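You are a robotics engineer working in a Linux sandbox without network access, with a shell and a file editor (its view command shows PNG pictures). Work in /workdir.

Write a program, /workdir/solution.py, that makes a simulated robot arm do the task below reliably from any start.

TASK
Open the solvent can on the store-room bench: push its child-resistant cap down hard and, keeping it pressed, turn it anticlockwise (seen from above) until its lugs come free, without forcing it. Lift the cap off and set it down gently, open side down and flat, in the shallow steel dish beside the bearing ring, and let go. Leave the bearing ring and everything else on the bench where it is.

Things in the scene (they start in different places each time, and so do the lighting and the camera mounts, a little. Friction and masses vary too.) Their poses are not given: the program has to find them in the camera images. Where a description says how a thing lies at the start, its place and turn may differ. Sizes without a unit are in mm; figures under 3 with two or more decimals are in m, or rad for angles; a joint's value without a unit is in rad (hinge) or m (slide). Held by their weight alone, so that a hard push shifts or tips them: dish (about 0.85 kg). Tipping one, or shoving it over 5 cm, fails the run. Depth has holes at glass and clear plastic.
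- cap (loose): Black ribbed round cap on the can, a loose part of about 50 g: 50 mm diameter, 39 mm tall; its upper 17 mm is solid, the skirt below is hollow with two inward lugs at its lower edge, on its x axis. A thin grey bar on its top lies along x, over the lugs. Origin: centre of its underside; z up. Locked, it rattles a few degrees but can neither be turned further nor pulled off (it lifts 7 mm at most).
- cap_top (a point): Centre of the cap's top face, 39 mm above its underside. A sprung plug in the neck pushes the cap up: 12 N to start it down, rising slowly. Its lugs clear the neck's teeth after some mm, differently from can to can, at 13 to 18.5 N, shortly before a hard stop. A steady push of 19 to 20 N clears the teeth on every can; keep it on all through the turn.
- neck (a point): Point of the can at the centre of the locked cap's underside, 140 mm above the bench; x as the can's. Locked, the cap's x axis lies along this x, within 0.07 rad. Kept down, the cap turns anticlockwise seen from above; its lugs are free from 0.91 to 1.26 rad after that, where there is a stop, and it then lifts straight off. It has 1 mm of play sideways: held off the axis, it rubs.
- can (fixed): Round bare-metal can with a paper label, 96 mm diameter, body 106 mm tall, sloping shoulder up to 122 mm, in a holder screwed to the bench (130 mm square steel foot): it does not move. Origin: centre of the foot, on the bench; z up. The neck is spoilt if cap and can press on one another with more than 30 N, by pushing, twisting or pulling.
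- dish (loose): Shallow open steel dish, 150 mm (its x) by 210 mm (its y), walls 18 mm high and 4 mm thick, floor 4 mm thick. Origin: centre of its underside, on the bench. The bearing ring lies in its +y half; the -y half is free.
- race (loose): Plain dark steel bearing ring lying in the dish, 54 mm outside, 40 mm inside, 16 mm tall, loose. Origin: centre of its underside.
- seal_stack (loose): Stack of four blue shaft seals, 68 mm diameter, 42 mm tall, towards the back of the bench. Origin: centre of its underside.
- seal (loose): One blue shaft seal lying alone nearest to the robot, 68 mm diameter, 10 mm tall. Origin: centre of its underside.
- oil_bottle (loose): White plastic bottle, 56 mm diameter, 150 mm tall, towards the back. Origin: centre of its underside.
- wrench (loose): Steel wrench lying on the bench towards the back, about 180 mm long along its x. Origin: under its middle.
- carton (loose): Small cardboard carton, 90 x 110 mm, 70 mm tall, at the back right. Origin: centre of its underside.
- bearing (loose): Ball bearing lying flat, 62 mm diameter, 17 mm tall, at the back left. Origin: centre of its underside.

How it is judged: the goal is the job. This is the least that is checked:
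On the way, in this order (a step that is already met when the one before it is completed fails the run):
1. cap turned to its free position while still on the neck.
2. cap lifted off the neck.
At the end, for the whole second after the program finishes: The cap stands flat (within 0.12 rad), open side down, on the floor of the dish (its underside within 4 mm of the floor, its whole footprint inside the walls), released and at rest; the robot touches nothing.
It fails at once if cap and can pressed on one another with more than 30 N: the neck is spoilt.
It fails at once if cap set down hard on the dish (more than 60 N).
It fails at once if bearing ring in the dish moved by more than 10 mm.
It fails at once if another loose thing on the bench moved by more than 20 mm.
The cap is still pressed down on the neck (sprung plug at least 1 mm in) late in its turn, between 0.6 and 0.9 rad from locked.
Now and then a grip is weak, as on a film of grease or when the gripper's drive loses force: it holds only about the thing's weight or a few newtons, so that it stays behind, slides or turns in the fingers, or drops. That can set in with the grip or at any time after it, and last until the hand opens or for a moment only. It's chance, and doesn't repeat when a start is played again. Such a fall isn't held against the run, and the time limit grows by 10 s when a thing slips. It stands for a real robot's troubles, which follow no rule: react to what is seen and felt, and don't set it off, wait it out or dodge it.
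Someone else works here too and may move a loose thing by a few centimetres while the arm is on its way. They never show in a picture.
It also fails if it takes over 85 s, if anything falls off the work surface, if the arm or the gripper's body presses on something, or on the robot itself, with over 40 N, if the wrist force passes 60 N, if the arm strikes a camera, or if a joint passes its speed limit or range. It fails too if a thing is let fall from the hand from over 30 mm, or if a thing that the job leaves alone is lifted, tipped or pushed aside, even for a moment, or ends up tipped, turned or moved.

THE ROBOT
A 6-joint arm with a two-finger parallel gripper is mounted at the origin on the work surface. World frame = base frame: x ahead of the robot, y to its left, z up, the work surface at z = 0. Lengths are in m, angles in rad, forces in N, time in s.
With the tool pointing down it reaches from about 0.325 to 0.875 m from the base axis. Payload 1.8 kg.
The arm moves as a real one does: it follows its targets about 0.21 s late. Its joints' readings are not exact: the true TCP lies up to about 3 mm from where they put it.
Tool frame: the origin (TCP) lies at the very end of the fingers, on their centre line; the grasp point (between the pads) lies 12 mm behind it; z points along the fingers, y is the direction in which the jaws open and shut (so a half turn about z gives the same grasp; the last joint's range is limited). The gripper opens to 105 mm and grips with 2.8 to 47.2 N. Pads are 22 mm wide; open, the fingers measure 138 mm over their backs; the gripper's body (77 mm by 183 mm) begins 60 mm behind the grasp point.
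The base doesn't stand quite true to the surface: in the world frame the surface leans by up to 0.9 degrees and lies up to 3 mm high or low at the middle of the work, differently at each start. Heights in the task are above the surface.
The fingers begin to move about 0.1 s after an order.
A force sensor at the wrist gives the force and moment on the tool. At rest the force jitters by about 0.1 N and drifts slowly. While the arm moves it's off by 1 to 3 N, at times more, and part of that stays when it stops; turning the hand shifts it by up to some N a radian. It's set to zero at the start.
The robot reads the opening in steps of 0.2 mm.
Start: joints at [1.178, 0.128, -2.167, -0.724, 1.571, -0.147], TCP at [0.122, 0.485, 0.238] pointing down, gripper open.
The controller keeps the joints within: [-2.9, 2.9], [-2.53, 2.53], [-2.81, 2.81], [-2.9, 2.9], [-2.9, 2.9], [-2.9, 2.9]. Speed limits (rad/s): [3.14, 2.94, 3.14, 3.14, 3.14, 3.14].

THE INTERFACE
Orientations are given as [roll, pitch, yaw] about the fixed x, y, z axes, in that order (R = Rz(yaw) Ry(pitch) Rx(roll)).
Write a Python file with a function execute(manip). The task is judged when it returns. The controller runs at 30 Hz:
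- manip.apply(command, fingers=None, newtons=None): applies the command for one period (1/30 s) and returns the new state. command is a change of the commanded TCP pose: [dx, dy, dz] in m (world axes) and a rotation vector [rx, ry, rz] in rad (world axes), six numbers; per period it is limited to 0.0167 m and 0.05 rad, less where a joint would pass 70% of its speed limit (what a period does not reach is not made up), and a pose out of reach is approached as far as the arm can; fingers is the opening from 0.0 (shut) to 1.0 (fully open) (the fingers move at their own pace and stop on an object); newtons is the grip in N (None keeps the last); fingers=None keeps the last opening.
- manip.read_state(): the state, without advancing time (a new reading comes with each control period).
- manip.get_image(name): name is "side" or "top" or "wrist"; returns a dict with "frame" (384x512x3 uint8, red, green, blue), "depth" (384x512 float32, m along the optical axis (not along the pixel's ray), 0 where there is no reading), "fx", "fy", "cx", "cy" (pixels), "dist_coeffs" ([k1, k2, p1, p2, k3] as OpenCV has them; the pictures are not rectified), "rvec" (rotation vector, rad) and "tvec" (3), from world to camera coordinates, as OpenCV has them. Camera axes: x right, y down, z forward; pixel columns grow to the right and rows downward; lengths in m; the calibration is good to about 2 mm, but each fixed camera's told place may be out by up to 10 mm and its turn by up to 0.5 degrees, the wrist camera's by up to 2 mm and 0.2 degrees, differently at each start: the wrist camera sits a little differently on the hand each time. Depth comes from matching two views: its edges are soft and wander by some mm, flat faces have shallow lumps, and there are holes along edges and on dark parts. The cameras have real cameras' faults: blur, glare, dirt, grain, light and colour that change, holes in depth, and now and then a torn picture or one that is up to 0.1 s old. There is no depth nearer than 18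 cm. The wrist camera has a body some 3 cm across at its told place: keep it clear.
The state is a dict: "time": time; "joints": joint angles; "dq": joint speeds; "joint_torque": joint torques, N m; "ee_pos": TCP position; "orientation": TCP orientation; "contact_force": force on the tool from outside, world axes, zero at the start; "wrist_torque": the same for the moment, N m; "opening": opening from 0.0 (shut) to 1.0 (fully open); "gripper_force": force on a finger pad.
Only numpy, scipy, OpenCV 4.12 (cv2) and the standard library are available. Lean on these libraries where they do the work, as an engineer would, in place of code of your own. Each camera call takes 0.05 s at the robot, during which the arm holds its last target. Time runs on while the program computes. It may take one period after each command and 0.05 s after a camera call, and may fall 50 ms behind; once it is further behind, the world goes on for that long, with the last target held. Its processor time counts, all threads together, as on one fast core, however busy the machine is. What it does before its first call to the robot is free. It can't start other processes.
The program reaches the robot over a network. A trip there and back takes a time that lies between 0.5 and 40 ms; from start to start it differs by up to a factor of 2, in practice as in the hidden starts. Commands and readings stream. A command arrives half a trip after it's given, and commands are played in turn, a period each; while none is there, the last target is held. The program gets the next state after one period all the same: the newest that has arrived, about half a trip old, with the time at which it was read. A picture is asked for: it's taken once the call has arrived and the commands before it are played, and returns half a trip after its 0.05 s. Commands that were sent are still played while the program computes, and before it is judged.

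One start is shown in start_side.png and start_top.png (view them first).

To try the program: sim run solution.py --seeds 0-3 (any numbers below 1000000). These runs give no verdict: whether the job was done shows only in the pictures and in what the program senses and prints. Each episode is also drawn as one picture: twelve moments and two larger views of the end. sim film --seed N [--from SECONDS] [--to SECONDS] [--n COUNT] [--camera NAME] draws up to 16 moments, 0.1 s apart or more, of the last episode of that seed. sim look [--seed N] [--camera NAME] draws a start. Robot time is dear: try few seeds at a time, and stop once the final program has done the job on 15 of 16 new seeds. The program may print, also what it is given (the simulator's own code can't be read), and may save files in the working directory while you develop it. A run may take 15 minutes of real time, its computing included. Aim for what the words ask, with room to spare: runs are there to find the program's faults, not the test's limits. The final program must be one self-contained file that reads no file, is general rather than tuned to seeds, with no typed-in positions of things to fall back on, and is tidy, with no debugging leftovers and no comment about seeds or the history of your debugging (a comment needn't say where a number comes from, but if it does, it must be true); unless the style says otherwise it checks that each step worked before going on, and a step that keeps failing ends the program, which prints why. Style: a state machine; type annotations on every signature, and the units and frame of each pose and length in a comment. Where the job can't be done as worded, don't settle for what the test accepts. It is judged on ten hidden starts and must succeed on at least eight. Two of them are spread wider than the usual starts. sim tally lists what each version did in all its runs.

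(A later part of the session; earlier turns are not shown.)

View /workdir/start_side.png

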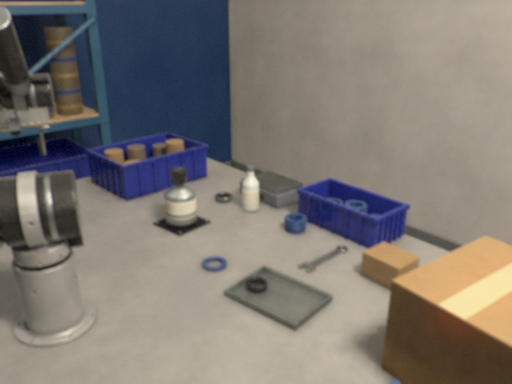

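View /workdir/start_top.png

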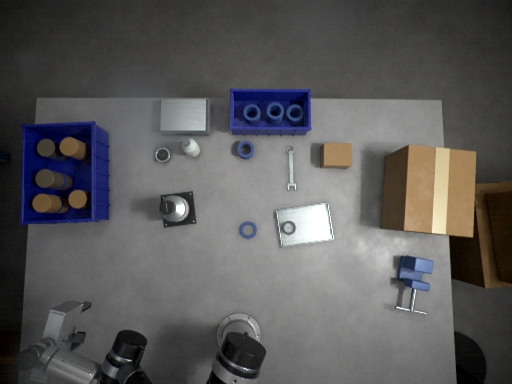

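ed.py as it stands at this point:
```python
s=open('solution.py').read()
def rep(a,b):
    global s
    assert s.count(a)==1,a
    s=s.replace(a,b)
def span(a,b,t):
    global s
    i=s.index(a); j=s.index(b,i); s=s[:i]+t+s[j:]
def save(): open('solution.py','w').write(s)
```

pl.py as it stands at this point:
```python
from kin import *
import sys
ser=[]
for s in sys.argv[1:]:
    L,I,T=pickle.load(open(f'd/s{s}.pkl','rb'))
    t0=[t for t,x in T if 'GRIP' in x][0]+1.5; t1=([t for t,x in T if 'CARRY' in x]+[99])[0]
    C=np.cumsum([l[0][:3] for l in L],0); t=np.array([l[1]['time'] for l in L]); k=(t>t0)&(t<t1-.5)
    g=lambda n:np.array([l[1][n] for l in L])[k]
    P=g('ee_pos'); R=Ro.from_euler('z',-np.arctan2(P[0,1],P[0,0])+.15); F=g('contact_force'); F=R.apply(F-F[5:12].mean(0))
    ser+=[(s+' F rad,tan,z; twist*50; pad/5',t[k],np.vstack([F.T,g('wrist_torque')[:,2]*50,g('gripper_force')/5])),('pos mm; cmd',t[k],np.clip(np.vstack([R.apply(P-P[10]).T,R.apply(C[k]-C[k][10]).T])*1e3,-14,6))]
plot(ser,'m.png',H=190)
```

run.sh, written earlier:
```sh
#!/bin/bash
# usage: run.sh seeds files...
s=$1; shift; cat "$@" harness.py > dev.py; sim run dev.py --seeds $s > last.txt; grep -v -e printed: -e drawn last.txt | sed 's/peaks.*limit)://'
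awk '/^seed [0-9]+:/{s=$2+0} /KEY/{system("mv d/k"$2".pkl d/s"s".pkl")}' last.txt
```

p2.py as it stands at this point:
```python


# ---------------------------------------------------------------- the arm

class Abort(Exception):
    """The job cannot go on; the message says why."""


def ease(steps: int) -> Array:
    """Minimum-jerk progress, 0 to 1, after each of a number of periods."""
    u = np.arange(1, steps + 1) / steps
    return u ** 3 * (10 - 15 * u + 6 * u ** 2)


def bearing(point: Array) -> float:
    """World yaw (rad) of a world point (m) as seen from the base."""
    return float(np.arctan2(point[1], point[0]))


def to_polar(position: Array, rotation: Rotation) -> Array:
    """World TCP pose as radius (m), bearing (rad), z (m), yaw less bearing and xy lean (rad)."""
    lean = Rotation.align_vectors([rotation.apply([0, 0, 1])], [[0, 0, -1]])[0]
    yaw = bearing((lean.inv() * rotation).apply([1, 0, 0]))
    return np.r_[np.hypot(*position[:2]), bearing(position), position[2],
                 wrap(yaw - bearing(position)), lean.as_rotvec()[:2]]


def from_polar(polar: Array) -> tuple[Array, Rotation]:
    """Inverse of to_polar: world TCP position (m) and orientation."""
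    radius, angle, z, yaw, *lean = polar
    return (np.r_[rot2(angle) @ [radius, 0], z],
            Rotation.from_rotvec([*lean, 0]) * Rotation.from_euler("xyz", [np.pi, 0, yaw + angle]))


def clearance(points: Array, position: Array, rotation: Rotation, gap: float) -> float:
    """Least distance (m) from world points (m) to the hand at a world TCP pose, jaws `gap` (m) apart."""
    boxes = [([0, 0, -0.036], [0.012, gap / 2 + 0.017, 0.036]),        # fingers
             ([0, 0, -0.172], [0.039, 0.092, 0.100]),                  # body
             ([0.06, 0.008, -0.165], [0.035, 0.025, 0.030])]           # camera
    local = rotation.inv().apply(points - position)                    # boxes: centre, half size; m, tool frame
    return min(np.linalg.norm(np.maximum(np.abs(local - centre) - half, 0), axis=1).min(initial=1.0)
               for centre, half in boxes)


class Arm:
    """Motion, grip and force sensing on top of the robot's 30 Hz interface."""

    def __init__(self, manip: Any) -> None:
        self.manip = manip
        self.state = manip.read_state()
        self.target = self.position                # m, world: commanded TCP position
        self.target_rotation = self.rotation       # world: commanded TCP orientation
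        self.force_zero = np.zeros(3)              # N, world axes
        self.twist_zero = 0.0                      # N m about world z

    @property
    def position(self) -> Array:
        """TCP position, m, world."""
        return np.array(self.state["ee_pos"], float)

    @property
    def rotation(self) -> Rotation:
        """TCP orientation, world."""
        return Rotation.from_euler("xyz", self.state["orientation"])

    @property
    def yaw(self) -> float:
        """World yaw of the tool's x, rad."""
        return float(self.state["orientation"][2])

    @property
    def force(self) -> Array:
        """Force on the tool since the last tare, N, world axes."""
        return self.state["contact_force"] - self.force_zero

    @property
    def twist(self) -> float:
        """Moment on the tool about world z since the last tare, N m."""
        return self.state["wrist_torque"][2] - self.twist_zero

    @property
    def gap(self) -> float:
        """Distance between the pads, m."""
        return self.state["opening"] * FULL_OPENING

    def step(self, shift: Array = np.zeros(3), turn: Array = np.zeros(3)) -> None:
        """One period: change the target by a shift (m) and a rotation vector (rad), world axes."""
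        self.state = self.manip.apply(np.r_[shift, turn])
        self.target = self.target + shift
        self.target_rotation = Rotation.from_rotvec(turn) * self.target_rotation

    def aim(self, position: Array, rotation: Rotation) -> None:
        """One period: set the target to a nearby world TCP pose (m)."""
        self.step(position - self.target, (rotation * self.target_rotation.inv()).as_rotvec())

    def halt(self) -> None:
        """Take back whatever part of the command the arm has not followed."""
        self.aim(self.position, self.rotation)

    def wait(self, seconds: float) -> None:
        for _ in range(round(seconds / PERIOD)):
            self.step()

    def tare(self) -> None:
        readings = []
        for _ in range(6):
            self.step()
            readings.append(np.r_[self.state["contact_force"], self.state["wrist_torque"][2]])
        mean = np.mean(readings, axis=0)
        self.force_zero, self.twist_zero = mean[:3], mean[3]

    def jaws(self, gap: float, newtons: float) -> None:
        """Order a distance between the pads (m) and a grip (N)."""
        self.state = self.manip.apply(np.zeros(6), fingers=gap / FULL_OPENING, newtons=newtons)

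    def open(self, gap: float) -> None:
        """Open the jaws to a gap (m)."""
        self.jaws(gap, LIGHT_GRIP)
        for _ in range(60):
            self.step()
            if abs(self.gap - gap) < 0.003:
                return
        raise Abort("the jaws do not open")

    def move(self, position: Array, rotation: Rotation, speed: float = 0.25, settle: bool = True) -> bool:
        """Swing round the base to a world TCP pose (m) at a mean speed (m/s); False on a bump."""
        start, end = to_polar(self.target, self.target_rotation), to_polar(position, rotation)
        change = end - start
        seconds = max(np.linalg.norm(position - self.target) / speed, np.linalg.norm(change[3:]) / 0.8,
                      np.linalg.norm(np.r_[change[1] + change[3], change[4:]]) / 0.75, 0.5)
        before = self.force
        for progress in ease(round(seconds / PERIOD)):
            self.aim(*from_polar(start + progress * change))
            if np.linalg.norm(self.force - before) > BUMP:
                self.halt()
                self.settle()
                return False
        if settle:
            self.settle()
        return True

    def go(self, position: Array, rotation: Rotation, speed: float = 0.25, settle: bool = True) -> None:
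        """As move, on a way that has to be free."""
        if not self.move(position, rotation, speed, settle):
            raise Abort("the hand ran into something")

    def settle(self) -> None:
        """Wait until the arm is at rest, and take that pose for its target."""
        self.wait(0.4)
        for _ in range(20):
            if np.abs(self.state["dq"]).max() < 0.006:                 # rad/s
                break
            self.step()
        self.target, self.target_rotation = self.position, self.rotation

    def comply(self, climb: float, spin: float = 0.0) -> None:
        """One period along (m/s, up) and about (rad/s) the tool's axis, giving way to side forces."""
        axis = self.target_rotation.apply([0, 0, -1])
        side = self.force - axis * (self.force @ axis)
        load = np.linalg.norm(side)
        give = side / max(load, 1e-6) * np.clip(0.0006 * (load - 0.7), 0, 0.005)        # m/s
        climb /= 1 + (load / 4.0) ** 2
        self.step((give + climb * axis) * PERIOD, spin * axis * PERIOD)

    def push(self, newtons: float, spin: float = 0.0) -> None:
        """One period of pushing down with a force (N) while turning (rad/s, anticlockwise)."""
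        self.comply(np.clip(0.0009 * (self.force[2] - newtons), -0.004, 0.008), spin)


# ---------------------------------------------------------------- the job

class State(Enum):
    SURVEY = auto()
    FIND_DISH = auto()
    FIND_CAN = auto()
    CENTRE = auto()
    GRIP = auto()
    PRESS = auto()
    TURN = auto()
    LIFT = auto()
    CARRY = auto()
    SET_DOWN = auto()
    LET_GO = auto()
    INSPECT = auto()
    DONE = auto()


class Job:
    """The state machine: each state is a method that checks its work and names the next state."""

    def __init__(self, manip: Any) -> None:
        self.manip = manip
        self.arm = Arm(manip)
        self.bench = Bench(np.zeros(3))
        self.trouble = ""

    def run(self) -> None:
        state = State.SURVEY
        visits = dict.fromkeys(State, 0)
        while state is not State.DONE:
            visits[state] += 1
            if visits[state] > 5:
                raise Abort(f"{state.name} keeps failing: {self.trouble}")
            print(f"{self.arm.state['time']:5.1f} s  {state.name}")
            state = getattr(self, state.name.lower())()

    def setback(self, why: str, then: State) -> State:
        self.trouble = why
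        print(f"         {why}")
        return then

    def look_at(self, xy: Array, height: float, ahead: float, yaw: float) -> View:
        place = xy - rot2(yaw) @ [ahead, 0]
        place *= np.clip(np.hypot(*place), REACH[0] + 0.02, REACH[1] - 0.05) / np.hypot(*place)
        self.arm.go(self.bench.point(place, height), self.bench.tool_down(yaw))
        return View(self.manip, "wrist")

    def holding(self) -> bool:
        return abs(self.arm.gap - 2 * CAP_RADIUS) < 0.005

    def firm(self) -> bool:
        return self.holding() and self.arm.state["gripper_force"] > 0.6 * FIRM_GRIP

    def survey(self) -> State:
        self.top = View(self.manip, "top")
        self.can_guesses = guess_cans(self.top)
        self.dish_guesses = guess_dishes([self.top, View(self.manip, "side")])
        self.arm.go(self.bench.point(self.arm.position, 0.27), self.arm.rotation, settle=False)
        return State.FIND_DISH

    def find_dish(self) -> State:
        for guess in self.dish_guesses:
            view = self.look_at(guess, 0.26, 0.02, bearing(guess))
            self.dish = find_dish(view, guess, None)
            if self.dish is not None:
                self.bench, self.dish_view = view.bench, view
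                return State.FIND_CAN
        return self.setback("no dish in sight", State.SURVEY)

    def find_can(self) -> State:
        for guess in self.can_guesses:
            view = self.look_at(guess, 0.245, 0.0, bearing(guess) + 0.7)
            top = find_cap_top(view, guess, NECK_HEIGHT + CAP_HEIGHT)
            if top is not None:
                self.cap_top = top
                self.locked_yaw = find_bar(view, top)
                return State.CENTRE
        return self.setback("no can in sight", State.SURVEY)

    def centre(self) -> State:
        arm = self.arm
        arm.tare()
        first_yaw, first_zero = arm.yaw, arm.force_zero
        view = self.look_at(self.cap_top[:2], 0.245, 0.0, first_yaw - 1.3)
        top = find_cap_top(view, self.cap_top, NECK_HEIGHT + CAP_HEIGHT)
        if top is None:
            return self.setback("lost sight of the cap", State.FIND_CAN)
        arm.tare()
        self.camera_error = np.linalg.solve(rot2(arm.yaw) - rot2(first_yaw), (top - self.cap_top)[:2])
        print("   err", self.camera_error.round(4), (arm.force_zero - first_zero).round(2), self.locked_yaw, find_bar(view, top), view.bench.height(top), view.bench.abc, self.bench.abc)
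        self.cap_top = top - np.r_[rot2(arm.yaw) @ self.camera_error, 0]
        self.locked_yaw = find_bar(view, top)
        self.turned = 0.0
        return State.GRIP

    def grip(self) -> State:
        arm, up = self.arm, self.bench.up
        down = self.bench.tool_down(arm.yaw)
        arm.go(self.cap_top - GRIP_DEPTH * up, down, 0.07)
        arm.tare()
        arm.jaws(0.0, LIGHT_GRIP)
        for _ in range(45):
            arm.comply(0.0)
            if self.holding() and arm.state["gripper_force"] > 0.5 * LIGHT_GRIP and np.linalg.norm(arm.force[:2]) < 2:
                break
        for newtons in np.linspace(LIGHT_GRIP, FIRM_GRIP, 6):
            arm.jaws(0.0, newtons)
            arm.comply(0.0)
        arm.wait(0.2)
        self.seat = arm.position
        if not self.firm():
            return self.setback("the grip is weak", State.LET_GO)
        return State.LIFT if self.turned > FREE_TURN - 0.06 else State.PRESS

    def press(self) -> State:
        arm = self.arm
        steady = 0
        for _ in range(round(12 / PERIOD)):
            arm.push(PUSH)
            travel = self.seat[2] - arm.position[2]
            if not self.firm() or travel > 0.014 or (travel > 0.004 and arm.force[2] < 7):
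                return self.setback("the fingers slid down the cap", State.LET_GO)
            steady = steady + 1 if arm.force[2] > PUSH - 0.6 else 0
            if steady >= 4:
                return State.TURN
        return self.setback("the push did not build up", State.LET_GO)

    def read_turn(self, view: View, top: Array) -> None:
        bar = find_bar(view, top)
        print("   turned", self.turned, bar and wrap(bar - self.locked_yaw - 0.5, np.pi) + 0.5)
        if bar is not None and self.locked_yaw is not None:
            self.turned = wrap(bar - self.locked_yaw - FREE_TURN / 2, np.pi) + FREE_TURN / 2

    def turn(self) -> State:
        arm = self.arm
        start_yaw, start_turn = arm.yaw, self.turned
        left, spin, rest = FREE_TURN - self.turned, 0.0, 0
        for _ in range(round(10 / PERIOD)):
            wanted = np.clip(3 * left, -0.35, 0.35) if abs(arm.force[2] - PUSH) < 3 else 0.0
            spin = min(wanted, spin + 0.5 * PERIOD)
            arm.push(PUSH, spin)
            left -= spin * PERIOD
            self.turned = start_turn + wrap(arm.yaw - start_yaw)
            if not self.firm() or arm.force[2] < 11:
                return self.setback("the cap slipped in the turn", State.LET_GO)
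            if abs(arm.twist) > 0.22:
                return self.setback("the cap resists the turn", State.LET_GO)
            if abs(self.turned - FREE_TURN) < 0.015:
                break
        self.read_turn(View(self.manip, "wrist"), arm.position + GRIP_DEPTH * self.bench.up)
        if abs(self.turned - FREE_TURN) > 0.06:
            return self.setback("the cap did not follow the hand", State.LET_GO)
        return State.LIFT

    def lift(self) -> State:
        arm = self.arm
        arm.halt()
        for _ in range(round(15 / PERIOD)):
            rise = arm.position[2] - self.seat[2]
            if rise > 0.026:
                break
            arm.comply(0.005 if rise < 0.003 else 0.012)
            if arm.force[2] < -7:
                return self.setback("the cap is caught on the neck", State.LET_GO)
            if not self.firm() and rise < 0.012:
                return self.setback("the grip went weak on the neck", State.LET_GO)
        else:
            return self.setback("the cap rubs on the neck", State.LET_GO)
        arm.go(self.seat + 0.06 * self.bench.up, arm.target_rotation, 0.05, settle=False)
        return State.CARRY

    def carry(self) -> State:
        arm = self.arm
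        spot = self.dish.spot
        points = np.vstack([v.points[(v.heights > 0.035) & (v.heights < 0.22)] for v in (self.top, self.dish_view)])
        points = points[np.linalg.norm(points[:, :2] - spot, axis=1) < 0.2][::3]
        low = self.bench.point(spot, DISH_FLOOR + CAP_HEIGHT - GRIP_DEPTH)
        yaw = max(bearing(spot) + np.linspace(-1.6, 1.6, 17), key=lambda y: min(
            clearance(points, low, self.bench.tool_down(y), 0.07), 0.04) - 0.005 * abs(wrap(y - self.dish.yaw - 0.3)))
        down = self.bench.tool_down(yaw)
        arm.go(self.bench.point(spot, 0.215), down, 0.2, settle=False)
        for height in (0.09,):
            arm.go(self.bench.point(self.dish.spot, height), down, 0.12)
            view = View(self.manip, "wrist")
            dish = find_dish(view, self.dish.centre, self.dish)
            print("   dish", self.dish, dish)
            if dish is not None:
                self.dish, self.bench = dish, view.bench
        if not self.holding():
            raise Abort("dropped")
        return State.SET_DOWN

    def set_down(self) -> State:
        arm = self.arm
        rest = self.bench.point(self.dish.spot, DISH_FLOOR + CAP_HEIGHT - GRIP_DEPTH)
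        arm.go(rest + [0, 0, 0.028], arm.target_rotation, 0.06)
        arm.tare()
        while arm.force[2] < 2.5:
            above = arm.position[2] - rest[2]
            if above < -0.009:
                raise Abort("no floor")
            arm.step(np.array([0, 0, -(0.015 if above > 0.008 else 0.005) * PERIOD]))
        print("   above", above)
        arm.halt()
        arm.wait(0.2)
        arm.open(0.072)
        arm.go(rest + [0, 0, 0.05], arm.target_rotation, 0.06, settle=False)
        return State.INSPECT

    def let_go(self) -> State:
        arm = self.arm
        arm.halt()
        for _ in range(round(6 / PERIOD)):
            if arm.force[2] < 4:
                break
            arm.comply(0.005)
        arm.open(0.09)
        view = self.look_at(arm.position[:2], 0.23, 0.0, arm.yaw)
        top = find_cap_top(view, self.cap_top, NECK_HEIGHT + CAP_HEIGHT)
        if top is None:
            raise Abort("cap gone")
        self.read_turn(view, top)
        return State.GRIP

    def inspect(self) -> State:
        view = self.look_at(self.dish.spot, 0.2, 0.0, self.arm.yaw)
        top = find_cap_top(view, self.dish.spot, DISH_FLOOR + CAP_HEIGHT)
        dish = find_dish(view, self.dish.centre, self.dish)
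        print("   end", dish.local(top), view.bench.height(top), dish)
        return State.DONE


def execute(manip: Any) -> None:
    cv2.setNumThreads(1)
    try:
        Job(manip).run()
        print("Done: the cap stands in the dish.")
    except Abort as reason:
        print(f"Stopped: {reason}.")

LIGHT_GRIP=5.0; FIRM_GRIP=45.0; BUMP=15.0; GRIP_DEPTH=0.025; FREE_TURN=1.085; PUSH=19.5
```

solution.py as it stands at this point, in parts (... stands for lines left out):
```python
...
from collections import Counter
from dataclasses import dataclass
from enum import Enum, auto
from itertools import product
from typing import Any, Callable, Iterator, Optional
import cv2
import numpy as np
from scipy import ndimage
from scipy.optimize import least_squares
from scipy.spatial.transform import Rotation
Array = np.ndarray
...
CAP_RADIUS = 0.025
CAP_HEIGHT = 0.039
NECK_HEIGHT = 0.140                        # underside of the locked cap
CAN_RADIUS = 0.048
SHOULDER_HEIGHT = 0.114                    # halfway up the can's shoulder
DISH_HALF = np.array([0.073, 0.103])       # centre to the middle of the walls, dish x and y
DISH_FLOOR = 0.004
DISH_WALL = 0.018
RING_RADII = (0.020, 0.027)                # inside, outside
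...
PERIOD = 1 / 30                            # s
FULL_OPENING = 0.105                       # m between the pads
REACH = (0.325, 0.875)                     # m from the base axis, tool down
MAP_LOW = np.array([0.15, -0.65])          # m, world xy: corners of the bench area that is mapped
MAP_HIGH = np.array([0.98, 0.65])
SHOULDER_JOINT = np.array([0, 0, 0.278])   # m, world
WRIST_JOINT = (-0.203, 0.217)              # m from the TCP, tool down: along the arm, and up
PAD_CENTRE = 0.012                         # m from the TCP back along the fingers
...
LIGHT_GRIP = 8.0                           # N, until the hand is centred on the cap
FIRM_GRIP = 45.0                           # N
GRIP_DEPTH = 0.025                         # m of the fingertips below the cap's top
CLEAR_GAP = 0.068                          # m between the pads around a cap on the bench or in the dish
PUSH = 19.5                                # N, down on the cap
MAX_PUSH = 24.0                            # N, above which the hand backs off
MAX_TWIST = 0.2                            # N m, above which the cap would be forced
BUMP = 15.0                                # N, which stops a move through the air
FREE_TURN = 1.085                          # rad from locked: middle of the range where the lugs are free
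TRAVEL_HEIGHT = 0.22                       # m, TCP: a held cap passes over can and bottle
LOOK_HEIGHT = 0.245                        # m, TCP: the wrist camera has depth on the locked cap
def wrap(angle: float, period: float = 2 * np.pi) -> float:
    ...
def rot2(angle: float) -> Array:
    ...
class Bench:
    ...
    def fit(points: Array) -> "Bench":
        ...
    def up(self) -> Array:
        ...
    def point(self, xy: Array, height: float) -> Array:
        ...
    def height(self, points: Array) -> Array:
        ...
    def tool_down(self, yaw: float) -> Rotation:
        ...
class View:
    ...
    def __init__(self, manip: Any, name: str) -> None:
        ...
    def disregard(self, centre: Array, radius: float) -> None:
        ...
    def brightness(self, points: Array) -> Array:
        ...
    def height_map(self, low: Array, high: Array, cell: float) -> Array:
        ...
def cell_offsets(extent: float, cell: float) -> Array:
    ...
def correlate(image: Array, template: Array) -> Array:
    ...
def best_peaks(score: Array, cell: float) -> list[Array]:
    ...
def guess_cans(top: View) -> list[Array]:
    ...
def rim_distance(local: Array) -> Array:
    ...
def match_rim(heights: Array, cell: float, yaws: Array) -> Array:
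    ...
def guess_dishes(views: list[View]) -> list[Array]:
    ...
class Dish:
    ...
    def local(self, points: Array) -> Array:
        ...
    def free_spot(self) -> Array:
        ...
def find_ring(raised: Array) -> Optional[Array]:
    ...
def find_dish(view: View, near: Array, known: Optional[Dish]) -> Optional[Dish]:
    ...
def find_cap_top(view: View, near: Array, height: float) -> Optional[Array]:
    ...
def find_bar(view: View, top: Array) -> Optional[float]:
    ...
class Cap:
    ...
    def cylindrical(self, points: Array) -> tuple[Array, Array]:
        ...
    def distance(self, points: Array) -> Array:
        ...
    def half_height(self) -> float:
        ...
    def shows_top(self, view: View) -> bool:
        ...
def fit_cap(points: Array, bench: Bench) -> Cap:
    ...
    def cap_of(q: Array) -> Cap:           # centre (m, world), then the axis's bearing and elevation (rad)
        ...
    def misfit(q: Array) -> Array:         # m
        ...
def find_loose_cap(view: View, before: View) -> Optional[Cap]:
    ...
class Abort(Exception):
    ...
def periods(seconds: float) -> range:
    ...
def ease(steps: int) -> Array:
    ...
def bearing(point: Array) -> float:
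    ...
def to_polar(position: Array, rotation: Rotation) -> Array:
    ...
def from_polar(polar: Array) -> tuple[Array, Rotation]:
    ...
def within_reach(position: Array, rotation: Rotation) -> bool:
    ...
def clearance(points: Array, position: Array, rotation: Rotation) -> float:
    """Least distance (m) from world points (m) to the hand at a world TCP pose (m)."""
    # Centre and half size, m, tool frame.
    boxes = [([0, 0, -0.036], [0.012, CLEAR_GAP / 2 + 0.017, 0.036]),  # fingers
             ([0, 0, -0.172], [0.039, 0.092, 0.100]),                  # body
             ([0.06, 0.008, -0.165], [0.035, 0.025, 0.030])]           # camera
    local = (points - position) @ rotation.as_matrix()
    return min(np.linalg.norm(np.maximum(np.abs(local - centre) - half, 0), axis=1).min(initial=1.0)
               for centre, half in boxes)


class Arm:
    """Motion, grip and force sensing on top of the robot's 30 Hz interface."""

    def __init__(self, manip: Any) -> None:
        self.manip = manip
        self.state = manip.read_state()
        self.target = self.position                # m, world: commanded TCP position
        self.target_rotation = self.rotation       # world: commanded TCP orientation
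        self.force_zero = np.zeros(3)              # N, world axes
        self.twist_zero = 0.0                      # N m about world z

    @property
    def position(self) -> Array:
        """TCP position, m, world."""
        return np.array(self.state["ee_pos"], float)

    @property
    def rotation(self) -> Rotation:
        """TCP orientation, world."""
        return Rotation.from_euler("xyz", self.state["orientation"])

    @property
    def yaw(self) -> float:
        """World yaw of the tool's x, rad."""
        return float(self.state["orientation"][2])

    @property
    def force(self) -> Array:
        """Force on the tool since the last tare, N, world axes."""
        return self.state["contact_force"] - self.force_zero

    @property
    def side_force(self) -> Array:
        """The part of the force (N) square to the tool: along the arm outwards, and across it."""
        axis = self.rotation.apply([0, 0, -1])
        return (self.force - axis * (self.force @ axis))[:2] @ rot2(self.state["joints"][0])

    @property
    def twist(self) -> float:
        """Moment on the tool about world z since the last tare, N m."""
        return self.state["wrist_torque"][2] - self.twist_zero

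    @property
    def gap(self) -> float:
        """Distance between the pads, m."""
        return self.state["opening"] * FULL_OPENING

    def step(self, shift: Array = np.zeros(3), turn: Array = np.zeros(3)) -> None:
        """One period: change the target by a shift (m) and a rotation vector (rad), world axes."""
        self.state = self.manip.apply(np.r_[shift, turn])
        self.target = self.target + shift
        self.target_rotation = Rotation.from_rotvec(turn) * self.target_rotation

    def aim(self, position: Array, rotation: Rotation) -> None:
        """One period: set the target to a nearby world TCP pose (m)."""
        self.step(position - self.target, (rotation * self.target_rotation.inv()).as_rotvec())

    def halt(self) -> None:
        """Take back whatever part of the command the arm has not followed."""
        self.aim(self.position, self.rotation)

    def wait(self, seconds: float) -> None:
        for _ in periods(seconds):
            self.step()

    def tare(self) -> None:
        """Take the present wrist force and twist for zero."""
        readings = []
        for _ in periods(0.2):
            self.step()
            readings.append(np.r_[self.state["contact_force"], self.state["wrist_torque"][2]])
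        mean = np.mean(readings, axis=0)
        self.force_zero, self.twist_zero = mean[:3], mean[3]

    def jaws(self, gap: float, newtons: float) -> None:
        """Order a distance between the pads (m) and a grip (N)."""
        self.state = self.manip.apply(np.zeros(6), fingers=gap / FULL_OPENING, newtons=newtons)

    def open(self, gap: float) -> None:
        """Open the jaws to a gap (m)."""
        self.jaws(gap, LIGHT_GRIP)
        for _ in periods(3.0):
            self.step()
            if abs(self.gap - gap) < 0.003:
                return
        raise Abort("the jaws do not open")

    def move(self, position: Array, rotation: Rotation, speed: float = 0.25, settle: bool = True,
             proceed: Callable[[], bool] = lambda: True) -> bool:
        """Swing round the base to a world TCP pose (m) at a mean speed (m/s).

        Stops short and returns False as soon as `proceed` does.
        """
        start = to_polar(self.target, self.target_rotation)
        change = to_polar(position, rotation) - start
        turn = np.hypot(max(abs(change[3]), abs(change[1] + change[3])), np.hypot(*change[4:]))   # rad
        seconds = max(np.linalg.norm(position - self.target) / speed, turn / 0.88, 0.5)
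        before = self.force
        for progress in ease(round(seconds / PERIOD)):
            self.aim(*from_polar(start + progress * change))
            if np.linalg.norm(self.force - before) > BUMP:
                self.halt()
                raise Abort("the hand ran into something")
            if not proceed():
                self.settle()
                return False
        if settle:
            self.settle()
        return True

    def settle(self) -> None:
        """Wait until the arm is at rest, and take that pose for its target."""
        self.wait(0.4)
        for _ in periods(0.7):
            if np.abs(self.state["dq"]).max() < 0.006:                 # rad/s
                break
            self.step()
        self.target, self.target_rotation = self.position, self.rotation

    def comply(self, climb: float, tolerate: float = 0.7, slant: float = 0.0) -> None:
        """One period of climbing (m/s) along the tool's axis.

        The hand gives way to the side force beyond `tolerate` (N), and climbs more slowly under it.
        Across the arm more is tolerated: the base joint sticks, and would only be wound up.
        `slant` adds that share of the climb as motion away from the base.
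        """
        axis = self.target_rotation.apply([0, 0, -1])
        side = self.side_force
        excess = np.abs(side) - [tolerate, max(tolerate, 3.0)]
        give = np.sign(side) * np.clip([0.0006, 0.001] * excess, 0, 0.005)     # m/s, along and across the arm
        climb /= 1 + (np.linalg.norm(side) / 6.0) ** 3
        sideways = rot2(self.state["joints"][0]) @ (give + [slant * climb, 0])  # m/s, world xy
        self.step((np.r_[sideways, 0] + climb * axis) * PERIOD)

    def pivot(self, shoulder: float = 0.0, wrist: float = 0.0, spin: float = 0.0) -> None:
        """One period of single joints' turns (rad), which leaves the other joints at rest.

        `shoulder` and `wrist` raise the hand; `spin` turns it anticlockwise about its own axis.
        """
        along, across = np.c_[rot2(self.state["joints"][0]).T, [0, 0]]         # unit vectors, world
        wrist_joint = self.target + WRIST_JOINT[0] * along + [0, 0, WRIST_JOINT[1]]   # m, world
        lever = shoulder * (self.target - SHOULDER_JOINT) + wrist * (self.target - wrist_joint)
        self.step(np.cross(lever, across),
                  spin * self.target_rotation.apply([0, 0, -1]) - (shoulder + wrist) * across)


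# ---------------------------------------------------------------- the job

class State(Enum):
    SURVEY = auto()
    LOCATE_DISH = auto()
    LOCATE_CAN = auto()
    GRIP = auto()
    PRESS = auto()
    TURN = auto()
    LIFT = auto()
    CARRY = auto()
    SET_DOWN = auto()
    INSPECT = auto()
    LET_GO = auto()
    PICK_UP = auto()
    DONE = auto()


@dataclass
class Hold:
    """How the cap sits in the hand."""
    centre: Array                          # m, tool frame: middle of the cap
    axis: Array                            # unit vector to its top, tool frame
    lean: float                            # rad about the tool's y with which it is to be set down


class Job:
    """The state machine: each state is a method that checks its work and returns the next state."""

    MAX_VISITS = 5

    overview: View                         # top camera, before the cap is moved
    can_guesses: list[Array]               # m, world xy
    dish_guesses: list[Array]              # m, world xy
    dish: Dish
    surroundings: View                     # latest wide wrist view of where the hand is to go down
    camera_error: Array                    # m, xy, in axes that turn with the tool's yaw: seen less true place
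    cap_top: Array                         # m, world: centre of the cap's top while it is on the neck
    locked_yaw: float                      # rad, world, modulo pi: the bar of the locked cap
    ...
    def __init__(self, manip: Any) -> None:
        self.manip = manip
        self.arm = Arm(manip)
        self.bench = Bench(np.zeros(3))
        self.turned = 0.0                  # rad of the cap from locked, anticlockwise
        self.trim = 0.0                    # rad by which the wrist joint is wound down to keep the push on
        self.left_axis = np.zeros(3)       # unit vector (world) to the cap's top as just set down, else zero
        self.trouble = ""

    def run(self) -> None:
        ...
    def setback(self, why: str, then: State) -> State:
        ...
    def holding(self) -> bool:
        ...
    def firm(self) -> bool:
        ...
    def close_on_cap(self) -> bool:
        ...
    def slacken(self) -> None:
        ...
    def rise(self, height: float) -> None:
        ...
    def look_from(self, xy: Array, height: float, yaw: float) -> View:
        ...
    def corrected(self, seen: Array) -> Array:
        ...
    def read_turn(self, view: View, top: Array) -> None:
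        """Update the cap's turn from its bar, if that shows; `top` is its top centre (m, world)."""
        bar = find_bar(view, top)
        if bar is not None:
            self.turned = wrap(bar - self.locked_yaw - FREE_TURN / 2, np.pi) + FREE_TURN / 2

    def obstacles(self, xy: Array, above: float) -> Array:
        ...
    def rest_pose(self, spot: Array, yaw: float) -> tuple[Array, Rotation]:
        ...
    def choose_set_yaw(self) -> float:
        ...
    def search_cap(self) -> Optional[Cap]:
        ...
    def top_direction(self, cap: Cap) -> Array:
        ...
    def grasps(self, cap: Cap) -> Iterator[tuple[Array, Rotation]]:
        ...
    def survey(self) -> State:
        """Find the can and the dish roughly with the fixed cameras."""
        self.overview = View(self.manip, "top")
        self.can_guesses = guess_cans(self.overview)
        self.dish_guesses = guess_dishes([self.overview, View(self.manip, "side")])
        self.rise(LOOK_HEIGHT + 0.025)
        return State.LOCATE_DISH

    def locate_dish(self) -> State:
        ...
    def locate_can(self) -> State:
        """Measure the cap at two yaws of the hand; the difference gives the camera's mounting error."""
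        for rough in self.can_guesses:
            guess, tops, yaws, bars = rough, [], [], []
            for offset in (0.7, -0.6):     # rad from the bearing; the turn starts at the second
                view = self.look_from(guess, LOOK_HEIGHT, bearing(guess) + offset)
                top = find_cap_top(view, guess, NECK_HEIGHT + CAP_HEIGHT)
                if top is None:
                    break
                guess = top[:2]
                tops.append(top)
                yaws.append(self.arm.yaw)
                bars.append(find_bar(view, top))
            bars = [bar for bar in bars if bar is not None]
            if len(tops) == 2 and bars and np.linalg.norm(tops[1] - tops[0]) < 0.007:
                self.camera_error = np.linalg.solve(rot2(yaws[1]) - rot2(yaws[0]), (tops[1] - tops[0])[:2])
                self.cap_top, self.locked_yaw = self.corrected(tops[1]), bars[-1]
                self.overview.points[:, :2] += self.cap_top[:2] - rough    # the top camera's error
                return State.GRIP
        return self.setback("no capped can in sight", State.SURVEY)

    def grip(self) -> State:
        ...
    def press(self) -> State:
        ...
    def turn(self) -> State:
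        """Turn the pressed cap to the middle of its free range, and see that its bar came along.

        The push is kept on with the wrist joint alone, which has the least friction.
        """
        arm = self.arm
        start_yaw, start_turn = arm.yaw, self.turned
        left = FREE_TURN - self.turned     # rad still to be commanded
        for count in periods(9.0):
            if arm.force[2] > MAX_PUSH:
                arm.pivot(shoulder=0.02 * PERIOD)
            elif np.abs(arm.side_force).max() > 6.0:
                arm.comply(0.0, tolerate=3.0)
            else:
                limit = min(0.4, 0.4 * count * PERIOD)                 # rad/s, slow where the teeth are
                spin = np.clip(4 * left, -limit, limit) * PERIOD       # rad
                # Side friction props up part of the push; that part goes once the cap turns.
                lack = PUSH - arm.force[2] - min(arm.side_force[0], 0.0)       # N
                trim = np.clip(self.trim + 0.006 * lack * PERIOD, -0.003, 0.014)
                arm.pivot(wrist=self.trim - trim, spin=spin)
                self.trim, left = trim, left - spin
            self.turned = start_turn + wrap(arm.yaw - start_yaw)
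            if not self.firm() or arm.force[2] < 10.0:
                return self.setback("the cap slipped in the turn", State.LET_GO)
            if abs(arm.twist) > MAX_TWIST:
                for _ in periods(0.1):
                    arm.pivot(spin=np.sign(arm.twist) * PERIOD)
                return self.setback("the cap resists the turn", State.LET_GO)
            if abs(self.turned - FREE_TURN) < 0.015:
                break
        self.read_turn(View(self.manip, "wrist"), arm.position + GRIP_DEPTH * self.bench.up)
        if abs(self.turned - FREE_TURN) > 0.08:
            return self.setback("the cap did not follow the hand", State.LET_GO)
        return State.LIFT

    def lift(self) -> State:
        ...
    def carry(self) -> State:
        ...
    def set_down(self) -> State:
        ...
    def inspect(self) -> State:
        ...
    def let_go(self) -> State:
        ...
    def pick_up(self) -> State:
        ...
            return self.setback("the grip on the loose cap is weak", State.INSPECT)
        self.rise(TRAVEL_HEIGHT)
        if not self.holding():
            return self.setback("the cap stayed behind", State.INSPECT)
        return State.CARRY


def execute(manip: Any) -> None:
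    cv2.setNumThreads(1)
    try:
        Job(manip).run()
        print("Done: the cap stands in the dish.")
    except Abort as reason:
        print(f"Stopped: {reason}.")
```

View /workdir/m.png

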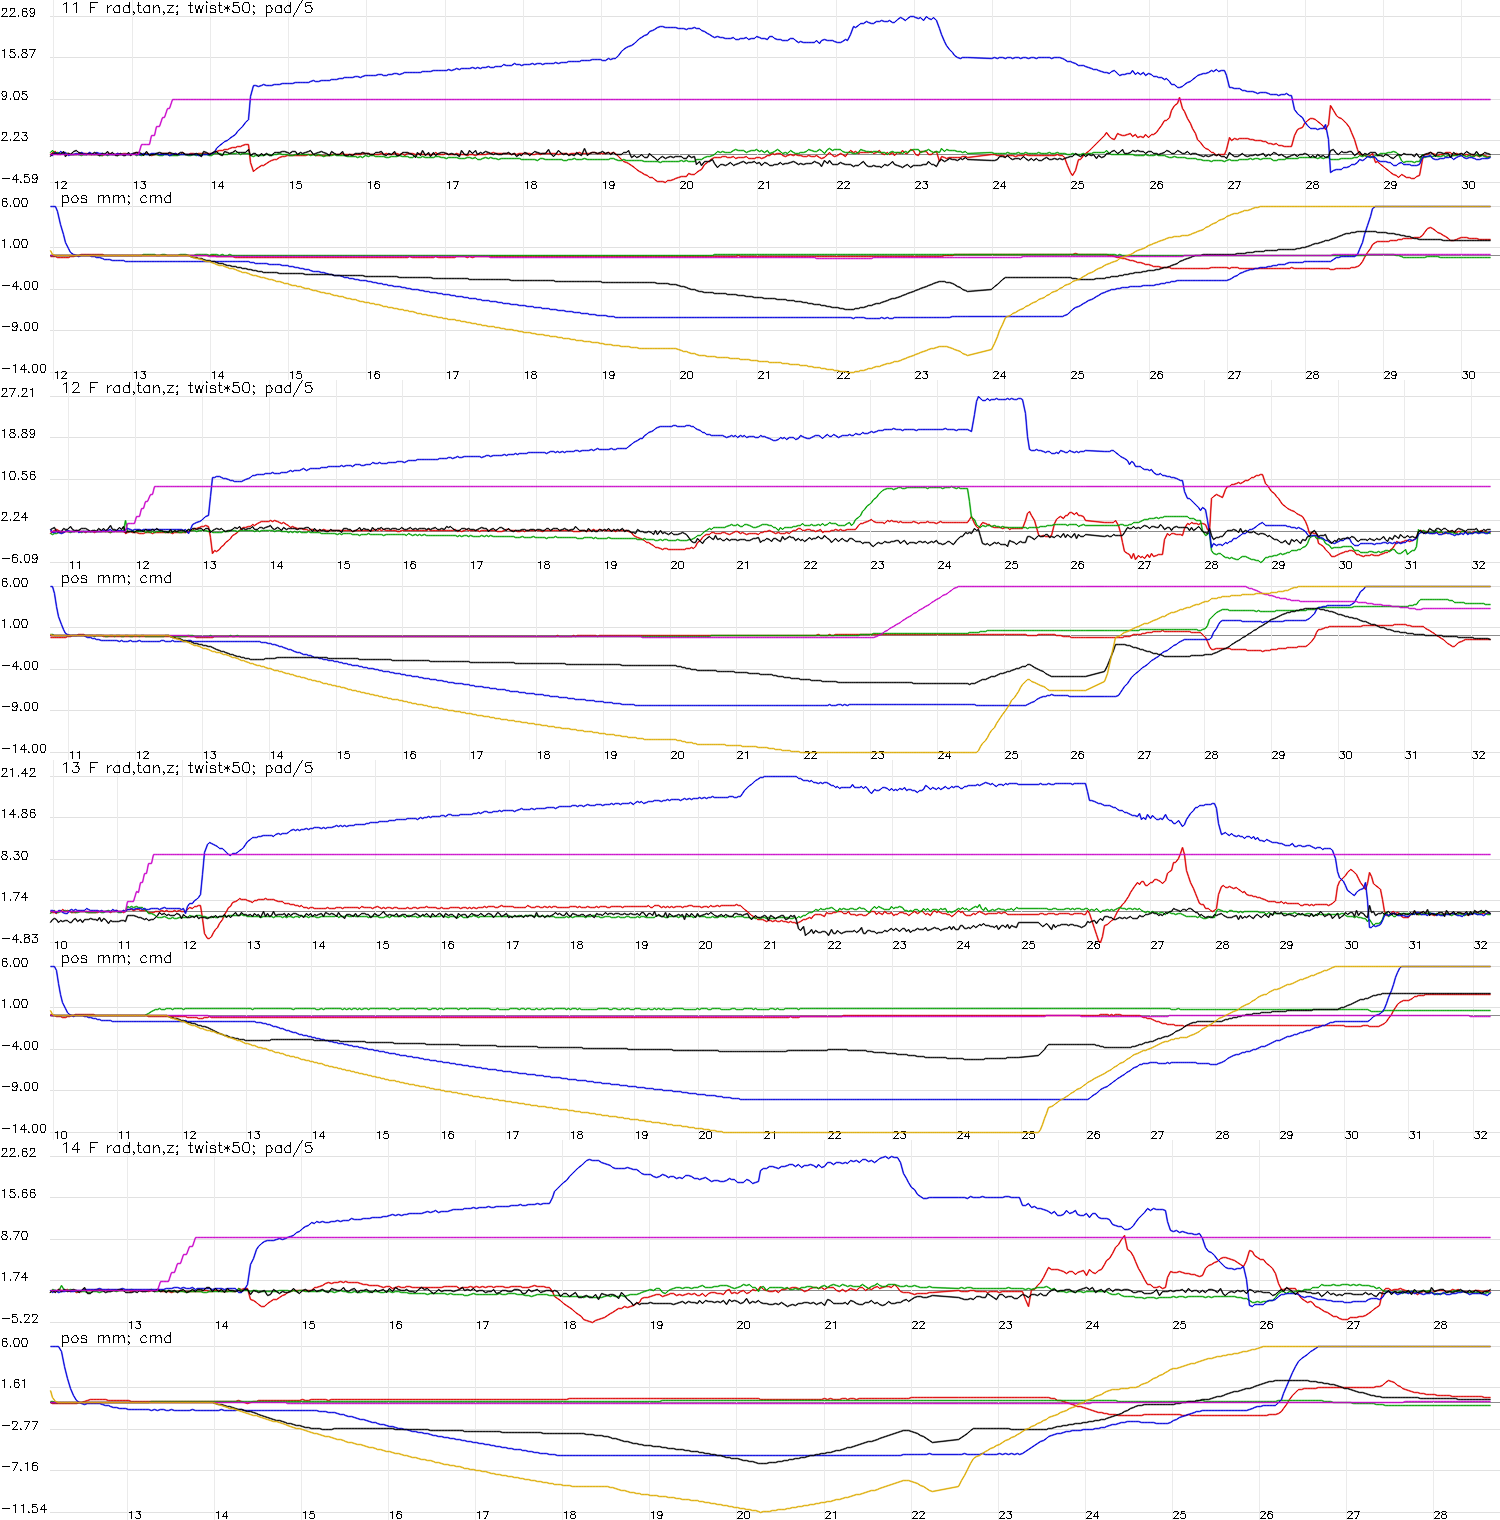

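```bash
cd /workdir; python3 - <<'E'
from ed import *
span("    def comply","\n\n# ------",'''    def give(self, tolerate: float) -> tuple[Array, Array]:
        """One period's shift (m) and turn (rad), world axes, that give way to the side force.

        Along the arm, only to what exceeds `tolerate` (N). Across it the hand swings about the
        wrist, because the base joint would stick and then jerk.
        """
        side = self.side_force
        out, over = np.sign(side) * np.clip(0.0006 * (np.abs(side) - [tolerate, 1.8]), 0, 0.005) * PERIOD
        along, across = self.axes
        return out * along + over * across, over / WRIST_JOINT[1] * along

    def comply(self, climb: float, tolerate: float = 0.7, slant: float = 0.0) -> None:
        """One period of climbing (m/s) along the tool's axis, giving way to side forces and slowed by them.

        `tolerate` (N) is as in `give`; `slant` adds that share of the climb as motion away from the base.
        """
        shift, turn = self.give(tolerate)
        climb /= 1 + (np.linalg.norm(self.side_force) / 6.0) ** 3
        direction = self.target_rotation.apply([0, 0, -1]) + slant * self.axes[0]
        self.step(shift + climb * PERIOD * direction, turn)

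    def pivot(self, shoulder: float = 0.0, wrist: float = 0.0, spin: float = 0.0) -> None:
        """One period of turns (rad) of single joints, giving way along the arm only to large side forces.

        `shoulder` and `wrist` raise the hand; `spin` turns it anticlockwise about its own axis.
        """
        shift, turn = self.give(5.0)
        along, across = self.axes
        wrist_joint = self.target + WRIST_JOINT[0] * along + [0, 0, WRIST_JOINT[1]]   # m, world
        lever = shoulder * (self.target - SHOULDER_JOINT) + wrist * (self.target - wrist_joint)
        self.step(shift + np.cross(lever, across),
                  turn + spin * self.target_rotation.apply([0, 0, -1]) - (shoulder + wrist) * across)
''')
rep('''    @property
    def side_force''','''    @property
    def axes(self) -> Array:
        """Level unit vectors (world) along the arm outwards and across it to the left, as rows."""
        return np.c_[rot2(self.state["joints"][0]).T, [0, 0]]

    @property
    def side_force''')
rep('''return (self.force - axis * (self.force @ axis))[:2] @ rot2(self.state["joints"][0])''','''return self.axes @ (self.force - axis * (self.force @ axis))''')
rep('''            elif np.abs(arm.side_force).max() > 6.0:
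                arm.comply(0.0, tolerate=3.0)
''','')
rep('''slow where the teeth are
''','''slow where the teeth are
                limit /= 1 + (np.linalg.norm(arm.side_force) / 6.0) ** 3
''')
rep("-0.003, 0.014)","0.0, 0.009)")
rep('''        self.overview = View(self.manip, "top")
''','''        if self.trouble:                   # a second try: out of their sight first
            self.look_from(self.home, LOOK_HEIGHT + 0.025, bearing(self.home))
        self.overview = View(self.manip, "top")
''')
rep('''        self.bench = Bench(np.zeros(3))
''','''        self.home = self.arm.position      # m, world: TCP at the start
        self.bench = Bench(np.zeros(3))
''')
rep('''            bars = [bar for bar in bars if bar is not None]
            if len(tops) == 2 and bars and''','''            if len(tops) == 2 and''')
rep('''self.cap_top, self.locked_yaw = self.corrected(tops[1]), bars[-1]''','''self.cap_top = self.corrected(tops[1])
                self.locked_yaw = bars[0] if bars[1] is None else bars[1]''')
rep("    locked_yaw: float                      # rad, world, modulo pi: the bar of the locked cap","    locked_yaw: Optional[float]            # rad, world, modulo pi: the locked cap's bar, if it showed")
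rep("        if bar is not None:\n            self.turned","        if bar is not None and self.locked_yaw is not None:\n            self.turned")
rep('''def execute(manip: Any) -> None:
''','''def execute(manip: Any) -> None:
    """Do the job, or print why it could not be finished."""
''')
rep('''    def wait(self, seconds: float) -> None:
''','''    def wait(self, seconds: float) -> None:
        """Hold the target for a time (s)."""
''')
save()
E
./run.sh 11-14 solution.py; python3 pl.py 11 12 13 14
```

View /workdir/m.png

```text
seed 11: ran (46.58 s, 0.35 s of it while the program computed)
   {'wrist_N': 21.29, 'joint_speed': 0.42}
    KEY 421950 0.0 s SURVEY | 1.2 s LOCATE_DISH | 4.8 s LOCATE_CAN | 10.4 s GRIP | 13.7 s PRESS | 19.9 s TURN | 23.6 s LIFT | 31.1 s CARRY | 37.1 s SET_DOWN | 42.5 s INSPECT | Done: the cap stands in the dish.
seed 12: ran (46.03 s, 0.4 s of it while the program computed)
   {'wrist_N': 21.17, 'joint_speed': 0.43}
    KEY 620547 0.0 s SURVEY | 1.2 s LOCATE_DISH | 4.3 s LOCATE_CAN | 9.2 s GRIP | 12.5 s PRESS | 20.1 s TURN | 24.1 s LIFT | 31.9 s CARRY | 36.8 s SET_DOWN | 42.0 s INSPECT | Done: the cap stands in the dish.
seed 13: ran (47.28 s, 0.38 s of it while the program computed)
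   {'wrist_N': 21.52, 'joint_speed': 0.42}
    KEY 724102 0.0 s SURVEY | 1.2 s LOCATE_DISH | 3.4 s LOCATE_CAN | 8.4 s GRIP | 11.7 s PRESS | 20.9 s TURN | 24.7 s LIFT | 32.6 s CARRY | 37.7 s SET_DOWN | 43.3 s INSPECT | Done: the cap stands in the dish.
seed 14: ran (49.82 s, 0.38 s of it while the program computed)
   {'wrist_N': 22.07, 'joint_speed': 0.42}
    KEY 688005 0.0 s SURVEY | 1.2 s LOCATE_DISH | 5.2 s LOCATE_CAN | 10.6 s GRIP | the grip is weak | 14.0 s LET_GO | 16.2 s GRIP | 19.5 s PRESS | 24.4 s TURN | 28.2 s LIFT | 35.0 s CARRY | 40.5 s SET_DOWN | 45.8 s INSPECT | Done: the cap stands in the dish.
4 run
```

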